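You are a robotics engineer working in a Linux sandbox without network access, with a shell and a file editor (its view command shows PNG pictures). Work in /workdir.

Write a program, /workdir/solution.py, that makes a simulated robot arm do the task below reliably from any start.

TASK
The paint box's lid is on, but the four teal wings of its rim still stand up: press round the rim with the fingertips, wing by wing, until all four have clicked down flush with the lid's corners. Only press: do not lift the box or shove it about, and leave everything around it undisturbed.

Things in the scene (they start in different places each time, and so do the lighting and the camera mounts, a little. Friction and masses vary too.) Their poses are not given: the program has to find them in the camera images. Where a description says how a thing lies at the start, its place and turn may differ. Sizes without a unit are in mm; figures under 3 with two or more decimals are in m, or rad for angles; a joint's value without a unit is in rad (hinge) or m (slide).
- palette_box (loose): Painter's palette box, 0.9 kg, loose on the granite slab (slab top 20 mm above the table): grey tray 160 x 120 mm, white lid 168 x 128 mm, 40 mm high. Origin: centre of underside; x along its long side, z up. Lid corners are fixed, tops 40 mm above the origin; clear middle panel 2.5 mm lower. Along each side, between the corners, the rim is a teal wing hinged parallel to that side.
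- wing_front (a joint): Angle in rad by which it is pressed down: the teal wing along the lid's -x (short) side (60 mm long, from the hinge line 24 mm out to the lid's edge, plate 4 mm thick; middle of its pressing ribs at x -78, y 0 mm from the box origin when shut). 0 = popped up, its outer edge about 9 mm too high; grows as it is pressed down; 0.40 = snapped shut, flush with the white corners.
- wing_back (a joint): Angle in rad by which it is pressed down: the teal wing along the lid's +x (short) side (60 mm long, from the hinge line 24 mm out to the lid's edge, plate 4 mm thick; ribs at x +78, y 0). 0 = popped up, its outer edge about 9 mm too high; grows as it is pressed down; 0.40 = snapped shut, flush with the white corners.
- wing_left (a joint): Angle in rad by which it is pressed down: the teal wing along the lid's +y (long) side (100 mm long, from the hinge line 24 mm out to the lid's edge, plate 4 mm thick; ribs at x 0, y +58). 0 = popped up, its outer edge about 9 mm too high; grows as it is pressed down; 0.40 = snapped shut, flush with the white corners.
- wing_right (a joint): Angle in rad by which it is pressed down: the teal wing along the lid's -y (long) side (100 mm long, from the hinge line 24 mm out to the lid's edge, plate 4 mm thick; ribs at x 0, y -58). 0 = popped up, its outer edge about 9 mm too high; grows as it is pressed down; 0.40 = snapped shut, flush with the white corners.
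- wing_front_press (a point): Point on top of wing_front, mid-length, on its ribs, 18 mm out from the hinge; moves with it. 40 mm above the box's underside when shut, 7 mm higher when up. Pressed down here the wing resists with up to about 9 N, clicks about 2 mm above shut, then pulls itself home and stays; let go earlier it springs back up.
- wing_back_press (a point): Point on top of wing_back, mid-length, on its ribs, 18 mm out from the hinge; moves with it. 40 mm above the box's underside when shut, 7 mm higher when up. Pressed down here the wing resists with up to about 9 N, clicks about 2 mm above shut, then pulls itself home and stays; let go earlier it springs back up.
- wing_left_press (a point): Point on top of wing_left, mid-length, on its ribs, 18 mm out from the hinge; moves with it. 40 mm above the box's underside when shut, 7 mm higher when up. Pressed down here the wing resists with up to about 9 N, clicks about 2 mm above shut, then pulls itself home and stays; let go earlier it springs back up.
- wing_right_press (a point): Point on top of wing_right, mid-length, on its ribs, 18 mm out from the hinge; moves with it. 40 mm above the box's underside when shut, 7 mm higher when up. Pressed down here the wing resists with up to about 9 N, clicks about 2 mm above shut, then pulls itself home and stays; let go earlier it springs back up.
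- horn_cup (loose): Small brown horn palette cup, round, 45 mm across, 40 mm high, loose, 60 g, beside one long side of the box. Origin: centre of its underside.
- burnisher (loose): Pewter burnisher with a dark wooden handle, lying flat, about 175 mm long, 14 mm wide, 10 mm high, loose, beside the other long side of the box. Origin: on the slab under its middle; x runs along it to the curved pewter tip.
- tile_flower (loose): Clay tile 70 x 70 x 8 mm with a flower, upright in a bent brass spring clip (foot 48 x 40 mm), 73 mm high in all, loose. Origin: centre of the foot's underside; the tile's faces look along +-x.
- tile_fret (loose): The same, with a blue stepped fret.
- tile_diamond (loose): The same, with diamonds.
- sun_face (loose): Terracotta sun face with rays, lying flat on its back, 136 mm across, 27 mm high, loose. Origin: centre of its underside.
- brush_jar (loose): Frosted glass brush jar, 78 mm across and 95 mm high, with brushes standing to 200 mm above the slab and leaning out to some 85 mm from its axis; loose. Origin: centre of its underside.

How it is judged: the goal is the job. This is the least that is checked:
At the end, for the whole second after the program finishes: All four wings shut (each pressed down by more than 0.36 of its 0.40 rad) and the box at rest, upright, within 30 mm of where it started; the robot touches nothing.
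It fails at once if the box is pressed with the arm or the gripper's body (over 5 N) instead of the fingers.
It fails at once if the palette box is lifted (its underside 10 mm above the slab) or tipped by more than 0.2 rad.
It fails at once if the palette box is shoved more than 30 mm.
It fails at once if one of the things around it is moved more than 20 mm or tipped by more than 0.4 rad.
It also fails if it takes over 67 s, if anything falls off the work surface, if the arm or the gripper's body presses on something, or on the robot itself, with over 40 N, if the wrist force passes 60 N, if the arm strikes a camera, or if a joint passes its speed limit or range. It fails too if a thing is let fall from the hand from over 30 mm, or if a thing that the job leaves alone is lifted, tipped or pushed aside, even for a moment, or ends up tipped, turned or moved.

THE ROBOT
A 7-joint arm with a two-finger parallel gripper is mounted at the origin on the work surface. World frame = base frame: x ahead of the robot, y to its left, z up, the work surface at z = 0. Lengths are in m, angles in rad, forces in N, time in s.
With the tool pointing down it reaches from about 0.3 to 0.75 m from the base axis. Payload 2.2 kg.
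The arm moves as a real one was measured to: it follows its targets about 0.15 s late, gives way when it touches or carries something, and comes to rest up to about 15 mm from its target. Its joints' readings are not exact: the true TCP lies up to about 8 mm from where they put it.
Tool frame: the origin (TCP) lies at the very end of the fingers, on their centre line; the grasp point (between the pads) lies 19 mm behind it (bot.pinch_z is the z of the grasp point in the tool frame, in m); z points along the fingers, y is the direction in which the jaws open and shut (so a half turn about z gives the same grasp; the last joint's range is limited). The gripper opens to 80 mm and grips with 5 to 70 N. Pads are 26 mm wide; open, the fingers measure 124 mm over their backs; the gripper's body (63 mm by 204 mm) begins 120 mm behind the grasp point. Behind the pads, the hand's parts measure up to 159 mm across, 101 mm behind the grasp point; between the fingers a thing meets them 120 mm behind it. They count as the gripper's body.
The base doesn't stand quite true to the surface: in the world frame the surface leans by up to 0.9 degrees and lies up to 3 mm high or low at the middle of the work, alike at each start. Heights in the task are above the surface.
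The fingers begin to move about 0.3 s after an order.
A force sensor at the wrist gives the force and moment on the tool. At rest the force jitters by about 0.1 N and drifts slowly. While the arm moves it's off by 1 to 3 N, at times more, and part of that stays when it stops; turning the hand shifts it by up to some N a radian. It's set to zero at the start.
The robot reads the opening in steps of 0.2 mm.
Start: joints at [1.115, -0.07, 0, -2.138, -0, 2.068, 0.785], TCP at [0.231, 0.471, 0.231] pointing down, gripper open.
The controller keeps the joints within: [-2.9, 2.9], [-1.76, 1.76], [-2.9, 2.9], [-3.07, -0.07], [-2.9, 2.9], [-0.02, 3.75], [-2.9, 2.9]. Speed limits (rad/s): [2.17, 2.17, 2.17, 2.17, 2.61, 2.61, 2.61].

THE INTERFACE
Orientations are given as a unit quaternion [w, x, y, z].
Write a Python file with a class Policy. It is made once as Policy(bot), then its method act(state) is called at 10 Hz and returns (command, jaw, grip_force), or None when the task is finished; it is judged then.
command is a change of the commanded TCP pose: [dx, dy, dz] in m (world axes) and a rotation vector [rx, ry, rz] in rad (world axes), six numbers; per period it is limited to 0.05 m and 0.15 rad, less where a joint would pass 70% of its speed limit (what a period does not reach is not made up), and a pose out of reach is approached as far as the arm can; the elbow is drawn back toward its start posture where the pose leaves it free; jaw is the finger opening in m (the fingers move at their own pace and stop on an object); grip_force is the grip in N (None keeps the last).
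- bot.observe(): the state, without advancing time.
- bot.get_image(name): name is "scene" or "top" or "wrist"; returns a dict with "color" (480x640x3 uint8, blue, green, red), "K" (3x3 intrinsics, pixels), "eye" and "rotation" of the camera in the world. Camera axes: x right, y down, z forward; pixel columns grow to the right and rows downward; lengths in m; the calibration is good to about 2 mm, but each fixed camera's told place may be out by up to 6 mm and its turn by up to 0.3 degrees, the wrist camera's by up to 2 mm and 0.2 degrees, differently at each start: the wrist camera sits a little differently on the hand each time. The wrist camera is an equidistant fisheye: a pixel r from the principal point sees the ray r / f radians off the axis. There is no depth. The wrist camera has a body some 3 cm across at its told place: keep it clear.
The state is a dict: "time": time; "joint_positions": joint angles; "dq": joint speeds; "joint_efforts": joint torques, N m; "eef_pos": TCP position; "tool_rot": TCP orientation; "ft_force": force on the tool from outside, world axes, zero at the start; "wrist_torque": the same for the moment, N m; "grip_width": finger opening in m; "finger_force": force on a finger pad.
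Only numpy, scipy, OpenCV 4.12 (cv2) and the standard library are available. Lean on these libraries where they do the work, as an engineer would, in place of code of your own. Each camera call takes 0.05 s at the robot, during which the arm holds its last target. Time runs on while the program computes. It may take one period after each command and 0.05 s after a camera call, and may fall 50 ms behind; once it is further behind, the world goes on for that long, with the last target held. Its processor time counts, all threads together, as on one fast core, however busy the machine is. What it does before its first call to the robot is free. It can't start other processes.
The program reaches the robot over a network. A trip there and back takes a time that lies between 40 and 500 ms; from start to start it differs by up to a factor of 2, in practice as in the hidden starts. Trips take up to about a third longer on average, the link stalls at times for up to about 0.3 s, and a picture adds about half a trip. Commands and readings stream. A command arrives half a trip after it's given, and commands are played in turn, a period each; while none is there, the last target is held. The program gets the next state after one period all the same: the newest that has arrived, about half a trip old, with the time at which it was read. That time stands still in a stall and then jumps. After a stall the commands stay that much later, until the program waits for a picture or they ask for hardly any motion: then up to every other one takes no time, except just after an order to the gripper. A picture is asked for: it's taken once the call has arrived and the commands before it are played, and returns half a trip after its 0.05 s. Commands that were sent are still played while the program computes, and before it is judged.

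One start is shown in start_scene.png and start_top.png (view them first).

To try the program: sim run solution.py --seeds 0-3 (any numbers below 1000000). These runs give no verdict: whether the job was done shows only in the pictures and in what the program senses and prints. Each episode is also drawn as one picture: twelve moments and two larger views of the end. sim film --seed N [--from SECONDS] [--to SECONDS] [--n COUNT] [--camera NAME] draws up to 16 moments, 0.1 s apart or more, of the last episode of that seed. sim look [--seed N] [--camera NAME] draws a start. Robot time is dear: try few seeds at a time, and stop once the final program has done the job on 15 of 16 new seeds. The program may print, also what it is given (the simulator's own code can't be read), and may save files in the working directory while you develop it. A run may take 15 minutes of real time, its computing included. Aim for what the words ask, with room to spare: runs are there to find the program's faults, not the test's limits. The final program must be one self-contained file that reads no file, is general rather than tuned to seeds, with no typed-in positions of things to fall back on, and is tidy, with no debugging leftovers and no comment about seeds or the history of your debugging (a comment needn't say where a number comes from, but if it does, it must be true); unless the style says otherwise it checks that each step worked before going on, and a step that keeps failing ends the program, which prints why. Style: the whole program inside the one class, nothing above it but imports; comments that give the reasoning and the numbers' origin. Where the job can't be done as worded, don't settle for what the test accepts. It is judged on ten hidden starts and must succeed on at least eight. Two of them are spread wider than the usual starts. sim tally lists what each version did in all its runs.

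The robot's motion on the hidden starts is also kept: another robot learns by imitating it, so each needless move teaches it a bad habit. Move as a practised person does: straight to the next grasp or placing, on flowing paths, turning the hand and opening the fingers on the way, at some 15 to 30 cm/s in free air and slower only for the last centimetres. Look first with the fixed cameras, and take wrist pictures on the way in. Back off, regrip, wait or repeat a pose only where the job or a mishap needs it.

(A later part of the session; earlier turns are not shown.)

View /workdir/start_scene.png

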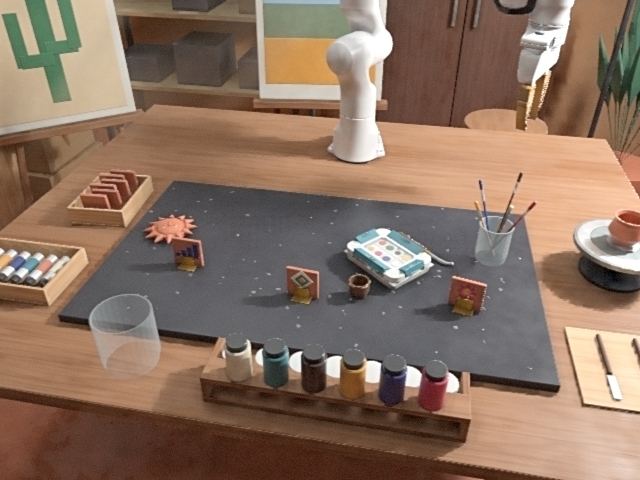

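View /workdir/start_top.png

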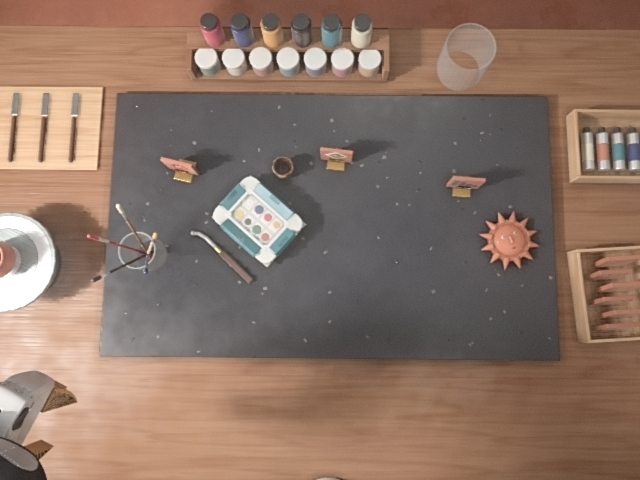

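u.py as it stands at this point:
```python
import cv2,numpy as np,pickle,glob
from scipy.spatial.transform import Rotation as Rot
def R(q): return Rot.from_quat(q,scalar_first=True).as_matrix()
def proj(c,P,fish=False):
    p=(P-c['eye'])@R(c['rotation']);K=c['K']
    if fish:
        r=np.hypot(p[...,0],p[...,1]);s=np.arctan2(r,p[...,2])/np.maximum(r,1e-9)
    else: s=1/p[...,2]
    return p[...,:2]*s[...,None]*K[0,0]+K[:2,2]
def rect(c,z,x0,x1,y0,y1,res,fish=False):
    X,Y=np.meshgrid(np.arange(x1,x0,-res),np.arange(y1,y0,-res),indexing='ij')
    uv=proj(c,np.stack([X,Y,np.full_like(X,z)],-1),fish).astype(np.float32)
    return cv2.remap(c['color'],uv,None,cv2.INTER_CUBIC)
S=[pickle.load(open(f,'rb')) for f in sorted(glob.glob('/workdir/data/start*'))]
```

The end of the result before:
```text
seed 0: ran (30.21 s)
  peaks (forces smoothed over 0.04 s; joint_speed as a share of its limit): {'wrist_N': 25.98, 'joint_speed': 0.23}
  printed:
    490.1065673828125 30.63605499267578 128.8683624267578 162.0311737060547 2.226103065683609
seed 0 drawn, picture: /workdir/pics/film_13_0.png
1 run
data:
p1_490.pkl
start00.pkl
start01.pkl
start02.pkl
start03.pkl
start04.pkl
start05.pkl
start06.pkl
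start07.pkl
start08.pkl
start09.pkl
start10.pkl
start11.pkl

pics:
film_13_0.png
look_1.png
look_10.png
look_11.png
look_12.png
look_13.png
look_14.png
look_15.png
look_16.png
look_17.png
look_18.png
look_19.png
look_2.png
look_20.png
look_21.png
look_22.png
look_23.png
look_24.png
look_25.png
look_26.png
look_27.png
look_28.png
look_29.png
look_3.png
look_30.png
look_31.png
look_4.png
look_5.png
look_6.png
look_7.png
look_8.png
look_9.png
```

```bash
cd /workdir; python3 -c "
from u import *
np.set_printoptions(precision=1,suppress=True,linewidth=200)
L,I=pickle.load(open('data/p1_490.pkl','rb'))
for k,(s,c) in enumerate(L):
  print(k,'%.2f'%s['time'],c*1e3,(s['eef_pos']-c)*1e3,'z %.1f'%(s['eef_pos'][2]*1e3),s['ft_force'],np.degrees(R(s['tool_rot'])[:2,2]), '%.1f'%(s['grip_width']*1e3))
for c in I[1:]:
  T=R(c['st']['tool_rot']);print(c['k'],c['st']['time'],(c['eye']-c['st']['eef_pos'])@T*1e3, np.degrees(Rot.from_matrix(T.T@R(c['rotation'])).as_rotvec()))
J=[c['color'] for c in I[1:]]
cv2.imwrite('m.png',np.vstack([np.hstack(J[0:3]),np.hstack(J[3:6]),np.hstack([J[6],J[7],J[9]])]))
"
```

View /workdir/m.png

View /workdir/pics/film_13_0.png

```text
0 0.00 [230.7 470.5 230.4] [0. 0. 0.] z 230.4 [0. 0. 0.] [-0.  -0.1] 80.5
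1 0.27 [232.  468.3 229.9] [-1.3  2.3  0.5] z 230.4 [-0.  -0.1 -0. ] [-0.  -0.1] 80.5
2 0.38 [235.6 461.7 228.3] [-5.   8.8  2.1] z 230.4 [-0.  -0.1  0.1] [-0.  -0.1] 80.5
3 0.46 [241.5 451.3 225.8] [-10.8  19.2   4.5] z 230.3 [-0.2  0.   0.2] [-0.  -0.1] 80.5
4 0.57 [249.2 437.5 222.6] [-17.2  30.9   6.4] z 228.9 [-0.6  0.9 -0.3] [-0.1 -0.2] 80.5
5 0.66 [258.7 420.6 218.5] [-22.8  42.3   7.3] z 225.8 [-0.9  1.1  0.2] [-0.3 -0.6] 77.2
6 0.77 [269.6 401.2 213.9] [-25.8  49.7   7.3] z 221.2 [-1.4  0.6  0.7] [-0.7 -1.1] 67.2
7 0.86 [281.7 379.7 208.8] [-29.6  56.8   8.9] z 217.7 [ 0.3 -0.3 -0.3] [-1.1 -1.5] 58.1
8 0.97 [294.7 356.5 203.3] [-34.3  63.2  11.9] z 215.2 [-0.6 -0.1 -0.5] [-1.5 -1.7] 47.4
9 1.05 [308.5 331.9 197.4] [-41.8  74.9  15.6] z 213.0 [-0.8  1.1  0.4] [-1.5 -1.7] 39.0
10 1.17 [322.7 306.5 191.4] [-42.8  76.5  16. ] z 207.4 [-0.2  0.7 -0.5] [-1.6 -1.9] 27.3
11 1.25 [337.2 280.7 185.2] [-45.4  82.   17.2] z 202.4 [-0.4  0.4  0. ] [-1.7 -1.9] 19.1
12 1.36 [351.7 254.9 179.1] [-44.2  80.1  16.7] z 195.8 [ 0.   1.6 -0.9] [-1.8 -1.8] 8.2
13 1.47 [366.  229.5 173. ] [-43.3  77.5  16.4] z 189.4 [ 0.1  0.1 -0.4] [-1.9 -1.7] 1.1
14 1.57 [379.7 205.  167.2] [-43.3  76.1  16.3] z 183.4 [-0.6  0.2 -0.1] [-1.9 -1.5] 0.5
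15 1.66 [392.8 181.7 161.6] [-43.6  75.6  16.3] z 178.0 [0.2 0.1 0.4] [-1.9 -1.3] 0.5
16 1.77 [404.9 160.2 156.5] [-39.8  67.3  14.6] z 171.1 [-0.3  0.7 -0.4] [-1.8 -1.1] 0.5
17 1.87 [415.8 140.8 151.9] [-38.8  64.2  14.3] z 166.1 [ 0.7 -0.1 -0.4] [-1.8 -0.9] 0.5
18 1.97 [425.2 124.  147.9] [-36.7  57.9  14.2] z 162.1 [ 0.9 -0.7 -0.5] [-1.6 -0.6] 0.5
19 2.06 [433.  110.1 144.6] [-35.   52.3  14.7] z 159.3 [ 0.2 -0.3 -0. ] [-1.4 -0.2] 0.5
20 2.17 [438.8  99.7 142.1] [-30.4  42.1  13.9] z 156.0 [-0.1 -0.2 -0. ] [-1.2  0.2] 0.5
21 2.25 [442.5  93.2 140.5] [-26.9  34.6  12. ] z 152.5 [ 0.5 -0.4  0.7] [-1.   0.3] 0.5
22 2.37 [443.8  90.9 140. ] [-20.   20.2   7.2] z 147.2 [-0.3 -0.4 -0.6] [-0.8  0.2] 0.5
23 2.73 [443.8  90.9 138.6] [-6.3 -2.3  2.5] z 141.1 [ 0.1 -0.1 -0.5] [-0.6 -0.4] 0.5
24 2.84 [443.8  90.9 134.8] [-6.3 -1.4  6.4] z 141.2 [-0.1  0.  -0. ] [-0.6 -0.5] 0.5
25 2.93 [443.8  90.9 129.2] [-6.4 -0.9 12. ] z 141.2 [ 0.1  0.2 -0. ] [-0.6 -0.5] 0.5
26 3.03 [443.8  90.9 122.4] [-6.2 -1.2 18. ] z 140.4 [ 0.1 -0.   0.4] [-0.6 -0.6] 0.5
27 3.12 [443.8  90.9 115. ] [-5.6 -1.9 22.9] z 137.9 [0.1 0.1 0.2] [-0.6 -0.8] 0.5
28 3.23 [443.8  90.9 107.6] [-5.4 -2.3 24.1] z 131.7 [ 0.3 -0.2  0.1] [-0.7 -0.9] 0.5
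29 3.34 [443.8  90.9 100.8] [-5.7 -2.4 22.5] z 123.3 [-0.  -0.3 -0.2] [-0.8 -1. ] 0.5
30 3.43 [443.8  90.9  95.2] [-5.8 -2.4 20.6] z 115.8 [-0.2  0.2  0.2] [-0.9 -1. ] 0.5
31 3.54 [443.8  90.9  91.4] [-5.7 -2.5 16.2] z 107.6 [ 0.1  0.  -0.8] [-0.9 -1.1] 0.5
32 3.63 [443.8  90.9  90. ] [-5.5 -2.5 11.6] z 101.6 [-0.3 -0.1 -0.9] [-0.9 -1.1] 0.5
33 3.73 [443.8  90.9  90. ] [-5.2 -2.5  6.4] z 96.4 [-0.   0.1 -0.4] [-0.9 -1.1] 0.5
34 3.84 [443.8  90.9  90. ] [-4.8 -2.5  2.9] z 92.9 [ 0.   0.  -0.2] [-0.9 -1.1] 0.5
35 3.93 [443.8  90.9  90. ] [-4.4 -2.4  1.8] z 91.8 [-0.2  0.2 -0.4] [-0.9 -1.1] 0.5
36 4.04 [443.8  90.9  90. ] [-4.2 -2.4  1.9] z 91.9 [-0.1  0.2  0.1] [-0.9 -1.1] 0.5
37 4.13 [443.8  90.9  90. ] [-4.1 -2.4  2. ] z 92.0 [-0.1 -0.   0.1] [-0.8 -1.1] 0.5
38 4.46 [444.9  91.5  90. ] [-5.1 -3.1  2.2] z 92.2 [-0.1  0.2 -0.1] [-0.8 -1.1] 0.5
39 4.53 [446.8  92.7  90. ] [-7.  -4.3  2.2] z 92.2 [-0.1  0.2 -0.1] [-0.8 -1.1] 0.5
40 4.65 [447.9  93.3  90. ] [-8.  -4.8  2.2] z 92.2 [-0.   0.1 -0.1] [-0.8 -1.1] 0.5
41 4.76 [447.9  93.3  88. ] [-7.7 -4.   4.4] z 92.4 [-0.1 -0.1 -0.2] [-0.7 -1. ] 0.5
42 4.87 [447.9  93.3  86. ] [-7.2 -2.9  6.6] z 92.6 [-0.2 -0.1 -0. ] [-0.6 -0.9] 0.5
43 4.95 [447.9  93.3  84. ] [-7.  -2.4  8.4] z 92.4 [-0.   0.3 -0. ] [-0.6 -0.9] 0.5
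44 5.06 [447.9  93.3  82. ] [-6.7 -2.4  9. ] z 91.0 [-0.  -0.1 -0.1] [-0.6 -0.9] 0.5
45 5.16 [447.9  93.3  80. ] [-6.5 -2.6  8.8] z 88.8 [-0.6 -0.3 -0.4] [-0.6 -0.9] 0.5
46 5.24 [447.9  93.3  78. ] [-6.4 -2.7  8.8] z 86.8 [ 0.  -0.2  0.1] [-0.7 -0.9] 0.5
47 5.35 [447.9  93.3  76. ] [-6.2 -2.7  8.4] z 84.4 [0.  0.3 0.2] [-0.7 -1. ] 0.5
48 5.46 [447.9  93.3  74. ] [-6.  -2.6  8.3] z 82.3 [-0.3 -0.1  0.1] [-0.7 -1. ] 0.5
49 5.55 [447.9  93.3  72. ] [-5.8 -2.6  8.6] z 80.6 [0.  0.1 0.3] [-0.7 -1. ] 0.5
50 5.67 [447.9  93.3  70. ] [-5.5 -2.6  8.4] z 78.4 [0.2 0.1 0.3] [-0.8 -1. ] 0.5
51 5.76 [447.9  93.3  68. ] [-5.4 -2.6  8.7] z 76.7 [ 0.1 -0.1  0.1] [-0.8 -1. ] 0.5
52 5.86 [447.9  93.3  66. ] [-5.2 -2.6  8.7] z 74.7 [0.1 0.1 0. ] [-0.8 -1. ] 0.5
53 5.96 [447.9  93.3  64. ] [-5.  -2.6  8.7] z 72.7 [0.1 0.1 0. ] [-0.8 -1. ] 0.5
54 6.06 [447.9  93.3  62. ] [-4.9 -2.5  8.7] z 70.7 [ 0.1  0.2 -0. ] [-0.8 -1.1] 0.5
55 6.15 [447.9  93.3  60. ] [-4.7 -2.5  8.9] z 68.9 [-0.   0.2  0. ] [-0.8 -1.1] 0.5
56 6.25 [447.9  93.3  58. ] [-4.6 -2.5  9. ] z 67.0 [-0.2 -0.   0.1] [-0.9 -1.1] 0.5
57 6.35 [447.9  93.3  56. ] [-4.5 -2.5  9. ] z 65.0 [-0.1  0.2  0.3] [-0.9 -1.1] 0.5
58 6.46 [447.9  93.3  54. ] [-4.3 -2.4  9.3] z 63.3 [-1.2 -0.1  3.9] [-0.9 -1.1] 0.5
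59 6.57 [447.9  93.3  52. ] [-4.5 -2.2 11.1] z 63.1 [-1.2 -0.4  4. ] [-0.9 -1. ] 0.5
60 6.65 [447.9  93.3  50. ] [-4.5 -2.2 12.7] z 62.7 [-1.4  0.1  5. ] [-0.8 -1. ] 0.5
61 6.76 [447.9  93.3  48. ] [-4.7 -1.9 13.8] z 61.8 [-2.   0.2  6.5] [-0.8 -1. ] 0.5
62 6.86 [447.9  93.3  46. ] [-5.  -1.6 14.7] z 60.7 [-2.3  0.3  7.5] [-0.8 -0.9] 0.5
63 6.97 [447.9  93.3  44. ] [-5.3 -1.1 15.4] z 59.4 [-2.6  0.6  7.7] [-0.8 -0.9] 0.5
64 7.06 [447.9  93.3  42. ] [-5.8 -0.6 15.5] z 57.5 [-2.   1.2  5.1] [-0.9 -0.9] 0.5
65 7.15 [447.9  93.3  40. ] [-5.7 -0.5 14. ] z 54.0 [-3.1  1.4 12.8] [-0.8 -0.9] 0.5
66 7.27 [447.9  93.3  38. ] [-4.9 -0.2 16. ] z 54.0 [-3.8  0.8 12.7] [-0.7 -0.8] 0.5
67 7.37 [447.9  93.3  36. ] [-4.9 -0.2 18. ] z 54.0 [-3.6  0.7 12.7] [-0.7 -0.8] 0.5
68 7.47 [447.9  93.3  34. ] [-5.  -0.2 19.9] z 53.9 [-3.6  0.6 13.8] [-0.7 -0.8] 0.5
69 7.55 [447.9  93.3  32. ] [-4.9 -0.2 21.7] z 53.7 [-4.1  0.5 16.1] [-0.7 -0.8] 0.5
70 7.67 [447.9  93.3  32. ] [-4.9 -0.2 21.5] z 53.5 [-4.6  0.5 18. ] [-0.7 -0.8] 0.5
71 7.76 [447.9  93.3  32. ] [-4.9 -0.1 21.3] z 53.3 [-5.1  0.4 20.1] [-0.7 -0.7] 0.5
72 7.86 [447.9  93.3  32. ] [-4.9 -0.1 21.3] z 53.3 [-5.4  0.3 20.8] [-0.6 -0.7] 0.5
73 8.19 [447.9  93.3  36.3] [-4.9 -0.1 17. ] z 53.3 [-5.3  0.4 21. ] [-0.6 -0.7] 0.5
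74 8.28 [447.9  93.3  47. ] [-4.9 -0.1  6.2] z 53.3 [-5.3  0.4 20.8] [-0.6 -0.7] 0.5
75 8.40 [447.9  93.3  61. ] [-4.9 -0.1 -7.7] z 53.3 [-5.3  0.2 20.9] [-0.6 -0.7] 0.5
76 8.48 [447.9  93.3  75. ] [ -4.2   0.1 -21.1] z 53.9 [-3.7  0.5 14.1] [-0.6 -0.7] 0.5
77 8.59 [447.9  93.3  85.7] [ -2.4   0.5 -30.4] z 55.3 [-1.5  0.4  1.2] [-0.3 -0.6] 0.5
78 8.70 [447.9  93.3  90. ] [  2.    0.7 -30.4] z 59.6 [-0.1 -0.4 -0.8] [ 0.2 -0.5] 0.5
79 8.78 [447.8  90.6  90. ] [  6.    3.8 -22.5] z 67.5 [ 1.2  0.1 -0.6] [ 0.6 -0.4] 0.5
80 8.89 [447.7  83.2  90. ] [  7.9  11.8 -10. ] z 80.0 [ 0.1 -0.3  0.5] [ 0.9 -0.2] 0.5
81 8.99 [447.4  72.4  90. ] [ 7.3 22.4 -2.4] z 87.6 [-0.3  0.   1.3] [ 0.9 -0.1] 0.5
82 9.09 [447.1  59.2  90. ] [ 6.9 32.4 -0.6] z 89.4 [-0.5  0.5  0.8] [ 0.8 -0.1] 0.5
83 9.18 [446.8  44.9  90. ] [ 6.3 40.7 -2. ] z 88.0 [-0.1  0.5  0.1] [ 0.6 -0.2] 0.5
84 9.28 [446.5  30.6  90. ] [ 6.  46.  -3.5] z 86.5 [-0.1  0.8  0.2] [ 0.4 -0.2] 0.5
85 9.39 [446.2  17.4  90. ] [ 6.6 43.3 -4.8] z 85.2 [-0.7  0.2  0.3] [ 0.2 -0.2] 0.5
86 9.45 [445.9   6.6  90. ] [ 7.  45.3 -5.1] z 84.9 [0.2 0.2 0.4] [ 0.1 -0.2] 0.5
87 9.59 [445.8  -0.8  90. ] [ 6.9 31.5 -4.9] z 85.1 [ 0.9 -0.4  0.4] [ 0.1 -0.1] 0.5
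88 9.70 [445.7  -3.5  90. ] [ 6.4 20.4 -4.5] z 85.5 [ 0.2 -0.1 -0.2] [ 0.1 -0.1] 0.5
89 9.79 [445.7  -3.5  90. ] [ 5.9 11.1 -4.3] z 85.7 [-0.3 -0.1  0.1] [ 0.1 -0. ] 0.5
90 9.90 [445.7  -3.5  90. ] [ 5.4  4.  -4.1] z 85.9 [-0.4 -0.4 -0. ] [ 0.1 -0. ] 0.5
91 9.97 [445.7  -3.5  90. ] [ 5.2  2.1 -4.1] z 85.9 [-0.4 -0.4  0. ] [ 0.1 -0. ] 0.5
92 10.09 [445.7  -3.5  90. ] [ 5.1  1.8 -4.1] z 85.9 [-0.2 -0.   0. ] [ 0.1 -0. ] 0.5
93 10.19 [445.7  -3.5  90. ] [ 5.1  1.8 -4.1] z 85.9 [-0.   0.2  0.1] [ 0.1 -0. ] 0.5
94 10.56 [444.4  -4.   90. ] [ 6.5  2.6 -4.1] z 85.9 [-0.1  0.2  0.1] [ 0.1 -0. ] 0.5
95 10.64 [441.9  -4.8  90. ] [ 8.9  3.4 -4.1] z 85.9 [-0.1 -0.   0. ] [ 0.1 -0. ] 0.5
96 10.74 [440.6  -5.3  90. ] [10.   3.7 -4.2] z 85.8 [0.2 0.  0.2] [ 0. -0.] 0.5
97 10.85 [440.6  -5.3  88. ] [ 8.4  3.2 -2.7] z 85.3 [-0.1  0.  -0.1] [-0. -0.] 0.5
98 10.96 [440.6  -5.3  86. ] [ 6.3  2.4 -0.9] z 85.1 [ 0.3  0.1 -0.3] [-0.1 -0. ] 0.5
99 11.05 [440.6  -5.3  84. ] [4.7 2.  1. ] z 85.0 [0.3 0.1 0.1] [-0.2  0. ] 0.5
100 11.14 [440.6  -5.3  82. ] [3.4 2.  2.3] z 84.3 [-0.4 -0.   0. ] [-0.3  0. ] 0.5
101 11.25 [440.6  -5.3  80. ] [1.7 2.1 3.2] z 83.2 [-0.1  0.1  0. ] [-0.4 -0. ] 0.5
102 11.36 [440.6  -5.3  78. ] [0.2 2.1 4.1] z 82.1 [-0.2  0.  -0.1] [-0.6 -0. ] 0.5
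103 11.46 [440.6  -5.3  76. ] [-1.2  2.   5.2] z 81.2 [ 0.2 -0.1 -0.2] [-0.7 -0. ] 0.5
104 11.54 [440.6  -5.3  74. ] [-2.3  1.9  6.5] z 80.5 [ 0.1 -0.  -0.2] [-0.8 -0. ] 0.5
105 11.63 [440.6  -5.3  72. ] [-3.4  1.9  7.8] z 79.8 [-0.1 -0.1  0.5] [-1.  -0.1] 0.5
106 11.74 [440.6  -5.3  70. ] [-4.6  1.8  8.7] z 78.7 [ 0.2 -0.3  0.1] [-1.  -0.1] 0.5
107 11.85 [440.6  -5.3  68. ] [-5.   1.7  9.1] z 77.1 [-0.1 -0.1  0.1] [-1.  -0.1] 0.5
108 11.94 [440.6  -5.3  66. ] [-5.1  1.6  9.2] z 75.2 [0.4 0.1 0. ] [-1.  -0.1] 0.5
109 12.06 [440.6  -5.3  64. ] [-5.1  1.5  8.6] z 72.6 [ 0.   0.3 -0.2] [-1.1 -0.2] 0.5
110 12.15 [440.6  -5.3  62. ] [-5.   1.4  8.7] z 70.7 [ 0.3  0.  -0.1] [-1.1 -0.2] 0.5
111 12.25 [440.6  -5.3  60. ] [-5.   1.2  8.6] z 68.6 [-0.   0.5  0.1] [-1.1 -0.2] 0.5
112 12.34 [440.6  -5.3  58. ] [-4.9  1.2  8.9] z 66.9 [-0.1  0.4  0.2] [-1.1 -0.2] 0.5
113 12.45 [440.6  -5.3  56. ] [-4.9  1.1  8.9] z 64.9 [-0.4  0.2  0.2] [-1.1 -0.3] 0.5
114 12.56 [440.6  -5.3  54. ] [-4.7  1.   9.2] z 63.2 [-0.7  0.5  3.1] [-1.  -0.3] 0.5
115 12.66 [440.6  -5.3  52. ] [-4.8  1.  10.8] z 62.8 [-0.9  0.2  4. ] [-1.1 -0.3] 0.5
116 12.75 [440.6  -5.3  50. ] [-4.8  1.  12.4] z 62.4 [-1.5  0.2  5.2] [-1.  -0.3] 0.5
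117 12.85 [440.6  -5.3  48. ] [-5.1  0.9 13.6] z 61.6 [-1.9 -0.   6.5] [-1.  -0.3] 0.5
118 12.93 [440.6  -5.3  46. ] [-5.3  0.7 14.8] z 60.8 [-2.2 -0.3  7.3] [-1.  -0.3] 0.5
119 13.05 [440.6  -5.3  44. ] [-5.8  0.4 15.5] z 59.5 [-2.6 -0.6  8.4] [-1.  -0.3] 0.5
120 13.13 [440.6  -5.3  42. ] [-6.2  0.2 16.2] z 58.2 [-2.7 -0.7  7.8] [-1.1 -0.3] 0.5
121 13.26 [440.6  -5.3  40. ] [-6.5 -0.2 14.1] z 54.1 [-3.7 -0.1 11.9] [-1.1 -0.4] 0.5
122 13.35 [440.6  -5.3  38. ] [-5.9 -0.1 15.8] z 53.8 [-4.1 -0.7 14.9] [-1.  -0.4] 0.5
123 13.46 [440.6  -5.3  36. ] [-5.6 -0.1 17.9] z 53.9 [-4.5 -0.6 13.8] [-0.9 -0.4] 0.5
124 13.55 [440.6  -5.3  34. ] [-5.6 -0.1 19.9] z 53.9 [-4.6 -0.5 14.2] [-0.9 -0.4] 0.5
125 13.64 [440.6  -5.3  32. ] [-5.6 -0.1 21.7] z 53.7 [-5.2 -0.7 16.5] [-0.9 -0.4] 0.5
126 13.76 [440.6  -5.3  32. ] [-5.6 -0.1 21.5] z 53.5 [-5.7 -0.6 18.8] [-0.9 -0.4] 0.5
127 13.85 [440.6  -5.3  32. ] [-5.6 -0.1 21.3] z 53.3 [-6.3 -0.5 20.9] [-0.8 -0.4] 0.5
128 13.95 [440.6  -5.3  32. ] [-5.6 -0.1 21.2] z 53.2 [-6.8 -0.4 21.8] [-0.8 -0.4] 0.5
129 14.30 [440.6  -5.3  36.3] [-5.6 -0.  16.9] z 53.2 [-6.6 -0.4 21.8] [-0.8 -0.4] 0.5
130 14.41 [440.6  -5.3  47. ] [-5.6 -0.   6.2] z 53.2 [-6.7 -0.4 21.8] [-0.8 -0.4] 0.5
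131 14.50 [440.6  -5.3  61. ] [-5.6 -0.  -7.8] z 53.2 [-6.7 -0.4 21.8] [-0.8 -0.4] 0.5
132 14.60 [440.6  -5.3  75. ] [ -4.7  -0.1 -21.1] z 53.9 [-4.3 -0.4 13.6] [-0.7 -0.4] 0.5
133 14.71 [440.6  -5.3  85.7] [ -2.6  -0.  -30.2] z 55.5 [-1.5 -0.2  1. ] [-0.5 -0.4] 0.5
134 14.79 [440.6  -5.3  90. ] [  0.9   0.3 -31.4] z 58.6 [-0.2 -0.1 -0.8] [-0.  -0.4] 0.5
135 14.89 [443.3  -6.   90. ] [  3.2   1.5 -22.6] z 67.4 [ 0.  -0.3 -1. ] [ 0.6 -0.3] 0.5
136 14.99 [450.5  -7.8  90. ] [ -2.1   3.6 -11.1] z 78.9 [0.  0.  0.5] [ 0.8 -0.3] 0.5
137 15.10 [461.3 -10.5  90. ] [-13.3   6.2  -2.6] z 87.4 [-0.3  0.6  1.2] [ 0.9 -0.3] 0.5
138 15.21 [474.3 -13.8  90. ] [-25.3   8.6  -0.2] z 89.8 [-0.3  0.1 -0.2] [ 1.1 -0.3] 0.5
139 15.28 [488.5 -17.5  90. ] [-36.6  11.    1.3] z 91.3 [-0.7  0.4 -0.4] [ 1.3 -0.3] 0.5
140 15.38 [502.7 -21.1  90. ] [-43.1  12.2   3.9] z 93.9 [-0.5 -0.3  0.3] [ 1.7 -0.3] 0.5
141 15.50 [515.7 -24.4  90. ] [-40.7  11.    6.3] z 96.3 [-0.3 -0.1  0.8] [ 2.  -0.4] 0.5
142 15.61 [526.5 -27.1  90. ] [-36.1   9.4   6.2] z 96.2 [ 0.5 -0.   0.3] [ 2.  -0.5] 0.5
143 15.70 [533.7 -28.9  90. ] [-30.3   7.7   5.1] z 95.1 [0.1 0.1 0.2] [ 2.  -0.7] 0.5
144 15.79 [536.4 -29.6  90. ] [-20.9   5.    3.8] z 93.8 [ 0.8  0.3 -0.2] [ 1.9 -0.8] 0.5
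145 15.91 [536.4 -29.6  90. ] [-8.5  1.5  2.3] z 92.3 [ 0.7  0.5 -0.5] [ 1.7 -0.9] 0.5
146 15.97 [536.4 -29.6  90. ] [-3.5  0.1  1.5] z 91.5 [ 0.6  0.2 -0.2] [ 1.5 -0.9] 0.5
147 16.10 [536.4 -29.6  90. ] [ 0.9 -1.   0.3] z 90.3 [ 0.6  0.1 -0.1] [ 1.3 -0.9] 0.5
148 16.19 [536.4 -29.6  90. ] [ 1.2 -1.1 -0.1] z 89.9 [ 0.2  0.1 -0.3] [ 1.1 -0.9] 0.5
149 16.28 [536.4 -29.6  90. ] [ 1.  -1.1 -0. ] z 90.0 [-0.3  0.1 -0. ] [ 1.1 -0.9] 0.5
150 16.64 [536.2 -29.3  90. ] [ 1.1 -1.4 -0. ] z 90.0 [-0.2  0.2  0.1] [ 1.  -0.9] 0.5
151 16.73 [535.7 -28.8  90. ] [ 1.6 -1.9 -0. ] z 90.0 [-0.2  0.2 -0. ] [ 1.  -0.9] 0.5
152 16.84 [535.4 -28.5  90. ] [ 1.8 -2.2 -0. ] z 90.0 [-0.1  0.2 -0. ] [ 1.  -0.9] 0.5
153 16.92 [535.4 -28.5  88. ] [ 1.7 -2.1  2. ] z 90.0 [-0.1  0.   0. ] [ 1.  -0.9] 0.5
154 17.04 [535.4 -28.5  86. ] [ 1.6 -1.7  3.9] z 89.9 [-0.2 -0.1  0.3] [ 1.  -0.9] 0.5
155 17.13 [535.4 -28.5  84. ] [ 1.5 -1.4  5.9] z 89.9 [-0.1  0.2  0.4] [ 1.  -0.9] 0.5
156 17.22 [535.4 -28.5  82. ] [ 1.4 -1.3  7.5] z 89.5 [-0.   0.1  0.2] [ 0.9 -0.9] 0.5
157 17.34 [535.4 -28.5  80. ] [ 0.6 -1.3  7.7] z 87.7 [ 0.  -0.1 -0.1] [ 0.7 -0.9] 0.5
158 17.44 [535.4 -28.5  78. ] [-0.5 -1.3  7.5] z 85.5 [-0.1 -0.3 -0.3] [ 0.5 -0.9] 0.5
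159 17.55 [535.4 -28.5  76. ] [-1.6 -1.3  7.1] z 83.1 [-0.1  0.2 -0.5] [ 0.3 -0.9] 0.5
160 17.65 [535.4 -28.5  74. ] [-2.4 -1.2  7.4] z 81.4 [-0.1  0.2 -0.4] [ 0.1 -0.9] 0.5
161 17.73 [535.4 -28.5  72. ] [-3.  -1.2  8. ] z 80.0 [-0.3  0.3 -0.1] [-0.1 -0.9] 0.5
162 17.83 [535.4 -28.5  70. ] [-3.8 -1.1  8.3] z 78.3 [-0.   0.4  0.1] [-0.3 -0.9] 0.5
163 17.94 [535.4 -28.5  68. ] [-4.8 -1.1  8.3] z 76.3 [0.1 0.3 0.3] [-0.5 -0.9] 0.5
164 18.04 [535.4 -28.5  66. ] [-5.7 -1.1  8.4] z 74.4 [0.2 0.1 0.3] [-0.7 -0.8] 0.5
165 18.14 [535.4 -28.5  64. ] [-6.6 -1.   8.5] z 72.5 [-0.3  0.   0.1] [-0.9 -0.8] 0.5
166 18.24 [535.4 -28.5  62. ] [-7.  -1.   8.7] z 70.7 [-0.4 -0.3 -0.2] [-1.  -0.8] 0.5
167 18.33 [535.4 -28.5  60. ] [-6.9 -1.   8.9] z 68.9 [ 0.1 -0.2  0.2] [-1.  -0.8] 0.5
168 18.38 [535.4 -28.5  58. ] [-6.9 -1.  10.1] z 68.1 [0.1 0.1 0.4] [-1.  -0.8] 0.5
169 18.54 [535.4 -28.5  56. ] [-6.7 -1.   8.7] z 64.7 [-0.1  0.1  0.4] [-1.  -0.8] 0.5
170 18.65 [535.4 -28.5  54. ] [-6.6 -1.   8.8] z 62.8 [-0.2  0.3 -0.3] [-1.1 -0.8] 0.5
171 18.74 [535.4 -28.5  52. ] [-6.4 -1.   9.5] z 61.5 [-0.2  0.   0.2] [-1.1 -0.8] 0.5
172 18.83 [535.4 -28.5  50. ] [-6.3 -1.1 10.1] z 60.1 [-0.3  0.4  0.8] [-1.1 -0.8] 0.5
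173 18.92 [535.4 -28.5  48. ] [-6.1 -1.2 11.4] z 59.4 [-0.8 -0.1  3.9] [-1.  -0.8] 0.5
174 19.03 [535.4 -28.5  46. ] [-6.1 -1.2 13.3] z 59.3 [-1.  -0.3  4.4] [-1.  -0.8] 0.5
175 19.14 [535.4 -28.5  44. ] [-6.1 -1.3 15. ] z 59.0 [-1.5 -0.2  6.5] [-1.  -0.8] 0.5
176 19.24 [535.4 -28.5  42. ] [-6.  -1.4 16.6] z 58.6 [-2.   0.   8.1] [-1.  -0.8] 0.5
177 19.34 [535.4 -28.5  40. ] [-5.9 -1.5 18.3] z 58.3 [-2.3 -0.2  9.4] [-1.  -0.8] 0.5
178 19.45 [535.4 -28.5  38. ] [-5.8 -1.6 19.9] z 57.9 [-2.8 -0.2 11.5] [-1.  -0.8] 0.5
179 19.55 [535.4 -28.5  36. ] [-5.7 -1.7 21.6] z 57.6 [-2.9 -0.2 13. ] [-1.  -0.8] 0.5
180 19.65 [535.4 -28.5  34. ] [-5.6 -1.8 23.1] z 57.1 [-3.2 -0.1 14.8] [-1.  -0.8] 0.5
181 19.73 [535.4 -28.5  32. ] [-5.5 -1.9 24.8] z 56.8 [-3.4 -0.4 15.7] [-0.9 -0.8] 0.5
182 19.83 [535.4 -28.5  30. ] [-5.3 -2.3 25.8] z 55.8 [-3.1 -0.9 14.9] [-0.9 -0.8] 0.5
183 19.93 [535.4 -28.5  28. ] [-4.8 -2.6 26.3] z 54.3 [-5.8 -0.9 21.7] [-0.8 -0.8] 0.5
184 20.05 [535.4 -28.5  28. ] [-4.7 -2.5 26.4] z 54.4 [-5.1 -0.6 22.1] [-0.8 -0.8] 0.5
185 20.13 [535.4 -28.5  28. ] [-4.7 -2.5 26.4] z 54.4 [-5.  -0.6 22.4] [-0.8 -0.8] 0.5
186 20.24 [535.4 -28.5  28. ] [-4.7 -2.5 26.3] z 54.3 [-5.4 -0.7 24.3] [-0.7 -0.8] 0.5
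187 20.63 [535.4 -28.5  32.6] [-4.7 -2.5 21.7] z 54.3 [-5.3 -0.8 24.2] [-0.7 -0.8] 0.5
188 20.75 [535.4 -28.5  44.1] [-4.7 -2.5 10.2] z 54.3 [-5.3 -0.7 24.3] [-0.7 -0.8] 0.5
189 20.84 [535.4 -28.5  59. ] [-4.7 -2.5 -4.7] z 54.3 [-5.4 -0.8 24.3] [-0.7 -0.8] 0.5
190 20.94 [535.4 -28.5  73.9] [ -4.2  -2.4 -19.1] z 54.8 [-4.3 -0.3 16. ] [-0.7 -0.8] 0.5
191 21.06 [535.4 -28.5  85.4] [ -2.9  -1.9 -29.3] z 56.1 [-1.6 -0.5  1.8] [-0.5 -0.8] 0.5
192 21.15 [535.4 -28.5  90. ] [  0.2  -1.4 -31.2] z 58.8 [-0.1  0.3 -1.1] [-0.1 -0.8] 0.5
193 21.24 [535.4 -25.9  90. ] [  5.4  -3.7 -22.9] z 67.1 [ 0.9  0.1 -0.6] [ 0.6 -0.8] 0.5
194 21.34 [535.3 -18.8  90. ] [  7.8 -10.9 -10.7] z 79.3 [ 0.6 -0.1  0.8] [ 0.9 -0.8] 0.5
195 21.43 [535.2  -8.4  90. ] [  7.4 -21.1  -3. ] z 87.0 [0.1 0.3 0.8] [ 1.  -0.8] 0.5
196 21.55 [535.1   4.3  90. ] [  6.4 -30.5   0.1] z 90.1 [-0.1 -0.1  0.1] [ 0.9 -0.7] 0.5
197 21.64 [535.   18.1  90. ] [  5.5 -37.9  -0.9] z 89.1 [-0.   0.2 -0.2] [ 0.7 -0.6] 0.5
198 21.75 [534.8  31.9  90. ] [  5.  -39.8  -1.6] z 88.4 [ 0.   0.4 -0.1] [ 0.6 -0.4] 0.5
199 21.84 [534.7  44.6  90. ] [  5.1 -39.4  -1.6] z 88.4 [0.8 0.1 0.5] [ 0.6 -0.3] 0.5
200 21.95 [534.6  55.1  90. ] [  4.8 -33.2  -1.6] z 88.4 [ 0.1  0.6 -0. ] [ 0.6 -0.2] 0.5
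201 22.05 [534.5  62.2  90. ] [  4.1 -25.7  -1.6] z 88.4 [-0.2  0.2  0.2] [ 0.6 -0.1] 0.5
202 22.15 [534.5  64.8  90. ] [  3.2 -15.9  -1.6] z 88.4 [-0.   0.5 -0.4] [0.6 0. ] 0.5
203 22.15 [534.5  64.8  90. ] [  3.2 -15.9  -1.6] z 88.4 [-0.   0.5 -0.4] [0.6 0. ] 0.5
204 22.34 [534.5  64.8  90. ] [ 1.6 -1.1 -1.5] z 88.5 [-0.   0.9 -0.1] [0.6 0.1] 0.5
205 22.45 [534.5  64.8  90. ] [ 1.4  0.8 -1.5] z 88.5 [-0.   0.6  0. ] [0.6 0.1] 0.5
206 22.54 [534.5  64.8  90. ] [ 1.4  0.8 -1.5] z 88.5 [ 0.1  0.2 -0. ] [0.6 0.1] 0.5
207 22.66 [534.5  64.8  90. ] [ 1.4  0.8 -1.5] z 88.5 [-0. -0. -0.] [0.6 0.1] 0.5
208 23.12 [534.1  64.6  90. ] [ 1.8  1.  -1.5] z 88.5 [ 0.1  0.  -0.1] [0.6 0.1] 0.5
209 23.20 [533.5  64.2  90. ] [ 2.5  1.4 -1.5] z 88.5 [-0.   0.1 -0. ] [0.6 0.1] 0.5
210 23.31 [533.1  64.   90. ] [ 2.8  1.5 -1.5] z 88.5 [ 0.   0.2 -0.1] [0.6 0.1] 0.5
211 23.41 [533.1  64.   88. ] [2.8 1.4 0.5] z 88.5 [-0.   0.2 -0. ] [0.6 0.1] 0.5
212 23.51 [533.1  64.   86. ] [2.9 1.  2.5] z 88.5 [-0.   0.3 -0. ] [0.6 0.1] 0.5
213 23.60 [533.1  64.   84. ] [2.9 0.7 4.5] z 88.5 [ 0.2  0.1 -0. ] [0.6 0.1] 0.5
214 23.68 [533.1  64.   82. ] [2.8 0.5 6.4] z 88.4 [-0.3  0.1  0.3] [0.6 0.1] 0.5
215 23.81 [533.1  64.   80. ] [1.5 0.2 7.3] z 87.3 [0.2 0.2 0. ] [0.5 0.1] 0.5
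216 23.92 [533.1  64.   78. ] [ 0.1 -0.   7.6] z 85.6 [ 0.  -0.1 -0.1] [0.3 0. ] 0.5
217 24.01 [533.1  64.   76. ] [-0.9 -0.1  7.8] z 83.8 [-0.2  0.2  0. ] [ 0.1 -0. ] 0.5
218 24.06 [533.1  64.   74. ] [-1.3 -0.2  8.8] z 82.8 [-0.1  0.2 -0.3] [-0. -0.] 0.5
219 24.06 [533.1  64.   72. ] [-1.3 -0.2 10.8] z 82.8 [-0.1  0.2 -0.3] [-0. -0.] 0.5
220 24.31 [533.1  64.   70. ] [-3.5 -0.5  8.2] z 78.2 [ 0.1 -0.1 -0.1] [-0.5 -0.1] 0.5
221 24.41 [533.1  64.   68. ] [-3.7 -0.5  9.8] z 77.8 [-0.   0.   0.2] [-0.6 -0.1] 0.5
222 24.50 [533.1  64.   66. ] [-3.7 -0.5 11.7] z 77.7 [-0.  -0.1  0.3] [-0.6 -0.1] 0.5
223 24.61 [533.1  64.   64. ] [-4.1 -0.6 13. ] z 77.0 [0.3 0.2 0.6] [-0.6 -0.1] 0.5
224 24.71 [533.1  64.   62. ] [-4.9 -0.7 13.2] z 75.2 [-0.4  0.1  0.2] [-0.8 -0.1] 0.5
225 24.82 [533.1  64.   60. ] [-5.6 -0.8 12.7] z 72.7 [-0.3  0.1 -0.2] [-1.  -0.1] 0.5
226 24.92 [533.1  64.   58. ] [-5.6 -0.8 12.5] z 70.5 [-0.1  0.1  0. ] [-1.1 -0.2] 0.5
227 25.02 [533.1  64.   56. ] [-5.5 -0.8 12.5] z 68.5 [-0.1 -0.1  0. ] [-1.1 -0.2] 0.5
228 25.11 [533.1  64.   54. ] [-5.4 -0.8 12.7] z 66.7 [-0.1  0.2 -0.2] [-1.1 -0.2] 0.5
229 25.19 [533.1  64.   52. ] [-5.3 -0.7 13.1] z 65.1 [-0.1  0.  -0.1] [-1.1 -0.2] 0.5
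230 25.30 [533.1  64.   50. ] [-4.9 -0.6 13.3] z 63.3 [-0.6  0.2  2.7] [-1.1 -0.1] 0.5
231 25.39 [533.1  64.   48. ] [-4.8 -0.5 15. ] z 63.0 [-0.7  0.2  3. ] [-1.  -0.1] 0.5
232 25.51 [533.1  64.   46. ] [-4.7 -0.5 16.6] z 62.6 [-0.8  0.3  4.5] [-1.  -0.2] 0.5
233 25.60 [533.1  64.   44. ] [-4.5 -0.2 17.8] z 61.8 [-0.9  0.2  5.5] [-0.9 -0.1] 0.5
234 25.71 [533.1  64.   42. ] [-4.2 -0.  18.9] z 60.9 [-1.4  0.6  6.9] [-0.9 -0.1] 0.5
235 25.78 [533.1  64.   40. ] [-4.   0.2 20.2] z 60.2 [-1.2  0.9  7.6] [-0.8 -0.1] 0.5
236 25.78 [533.1  64.   38. ] [-4.   0.2 22.2] z 60.2 [-1.2  0.9  7.6] [-0.8 -0.1] 0.5
237 26.01 [533.1  64.   36. ] [-3.2  0.8 20.5] z 56.5 [0.4 1.1 3.8] [-0.7 -0.1] 0.5
238 26.11 [533.1  64.   34. ] [-2.7  0.9 20.7] z 54.7 [-4.3  0.2 14.6] [-0.6 -0.1] 0.5
239 26.21 [533.1  64.   32. ] [-2.7  0.9 22.8] z 54.8 [-3.3  0.6 13.7] [-0.6 -0.1] 0.5
240 26.30 [533.1  64.   30. ] [-2.8  0.9 24.7] z 54.7 [-2.9  0.9 14. ] [-0.6 -0.1] 0.5
241 26.41 [533.1  64.   28. ] [-2.9  0.9 26.7] z 54.7 [-2.5  0.9 14.7] [-0.6 -0.1] 0.5
242 26.51 [533.1  64.   26. ] [-2.9  0.9 28.5] z 54.5 [-3.   0.8 16.9] [-0.6 -0.1] 0.5
243 26.59 [533.1  64.   26. ] [-2.9  0.9 28.4] z 54.4 [-3.5  0.7 18.5] [-0.5 -0.1] 0.5
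244 26.70 [533.1  64.   26. ] [-2.9  0.9 28.3] z 54.3 [-3.9  0.8 20.4] [-0.5 -0.1] 0.5
245 26.80 [533.1  64.   26. ] [-2.9  0.9 28.1] z 54.1 [-4.4  0.6 22.3] [-0.5 -0.1] 0.5
246 27.29 [533.1  64.   30.7] [-2.9  0.9 23.2] z 53.9 [-5.1  0.7 25.4] [-0.4 -0.1] 0.5
247 27.39 [533.1  64.   42.6] [-2.9  0.9 11.3] z 53.9 [-5.2  0.7 25.3] [-0.4 -0.1] 0.5
248 27.47 [533.1  64.   58. ] [-2.9  0.9 -4.1] z 53.9 [-5.2  0.6 25.4] [-0.4 -0.1] 0.5
249 27.58 [533.1  64.   73.4] [ -2.5   0.9 -19. ] z 54.4 [-6.   0.6 19. ] [-0.4 -0.1] 0.5
250 27.68 [533.1  64.   85.3] [ -1.9   0.8 -29.8] z 55.5 [-2.8  0.6  5.7] [-0.3 -0.1] 0.5
251 27.77 [533.1  64.   90. ] [ -0.2   0.4 -32.7] z 57.3 [-0.8  0.2 -1. ] [-0.  -0.1] 0.5
252 27.88 [533.1  64.   93.7] [  5.    0.1 -29. ] z 64.7 [-0.1 -0.6 -0.8] [ 0.6 -0.1] 0.5
253 27.99 [533.1  64.  103. ] [  8.  -0. -24.] z 79.0 [0.5 0.2 0.6] [ 1.  -0.1] 0.5
254 28.06 [533.1  64.  115. ] [  7.7  -0.1 -29.2] z 85.8 [ 0.1 -0.2  1. ] [ 1.1 -0.1] 0.5
255 28.18 [533.1  64.  127. ] [  6.2  -0.1 -33.9] z 93.1 [-0.3  0.1 -0.5] [ 1.  -0.2] 0.5
256 28.27 [533.1  64.  136.3] [  5.8  -0.2 -38.6] z 97.7 [-0.9  0.2 -1.1] [ 0.9 -0.2] 0.5
257 28.38 [533.1  64.  140. ] [  6.8  -0.3 -31.9] z 108.1 [ 0.4  0.3 -0.4] [ 1.  -0.2] 0.5
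23 2.625 [  73.1   10.1 -187.2] [-10.8 -10.9  89.6]
38 4.3583 [  70.7   14.5 -185.9] [-11.  -11.   89.5]
73 8.1 [  70.7   14.4 -186. ] [-11.  -11.   89.4]
94 10.4417 [  70.6   14.6 -186. ] [-11.  -11.   89.5]
129 14.2 [  70.7   14.5 -186. ] [-11.  -11.   89.5]
150 16.5417 [  70.7   14.5 -186. ] [-11.  -11.   89.5]
187 20.5417 [  70.7   14.4 -186. ] [-11.  -11.   89.5]
208 23.0167 [  70.7   14.5 -186. ] [-11.  -11.   89.5]
246 27.1833 [  70.7   14.5 -186. ] [-11.  -11.   89.5]
258 28.8583 [  71.    14.7 -186.4] [-11.  -10.8  89.5]
```

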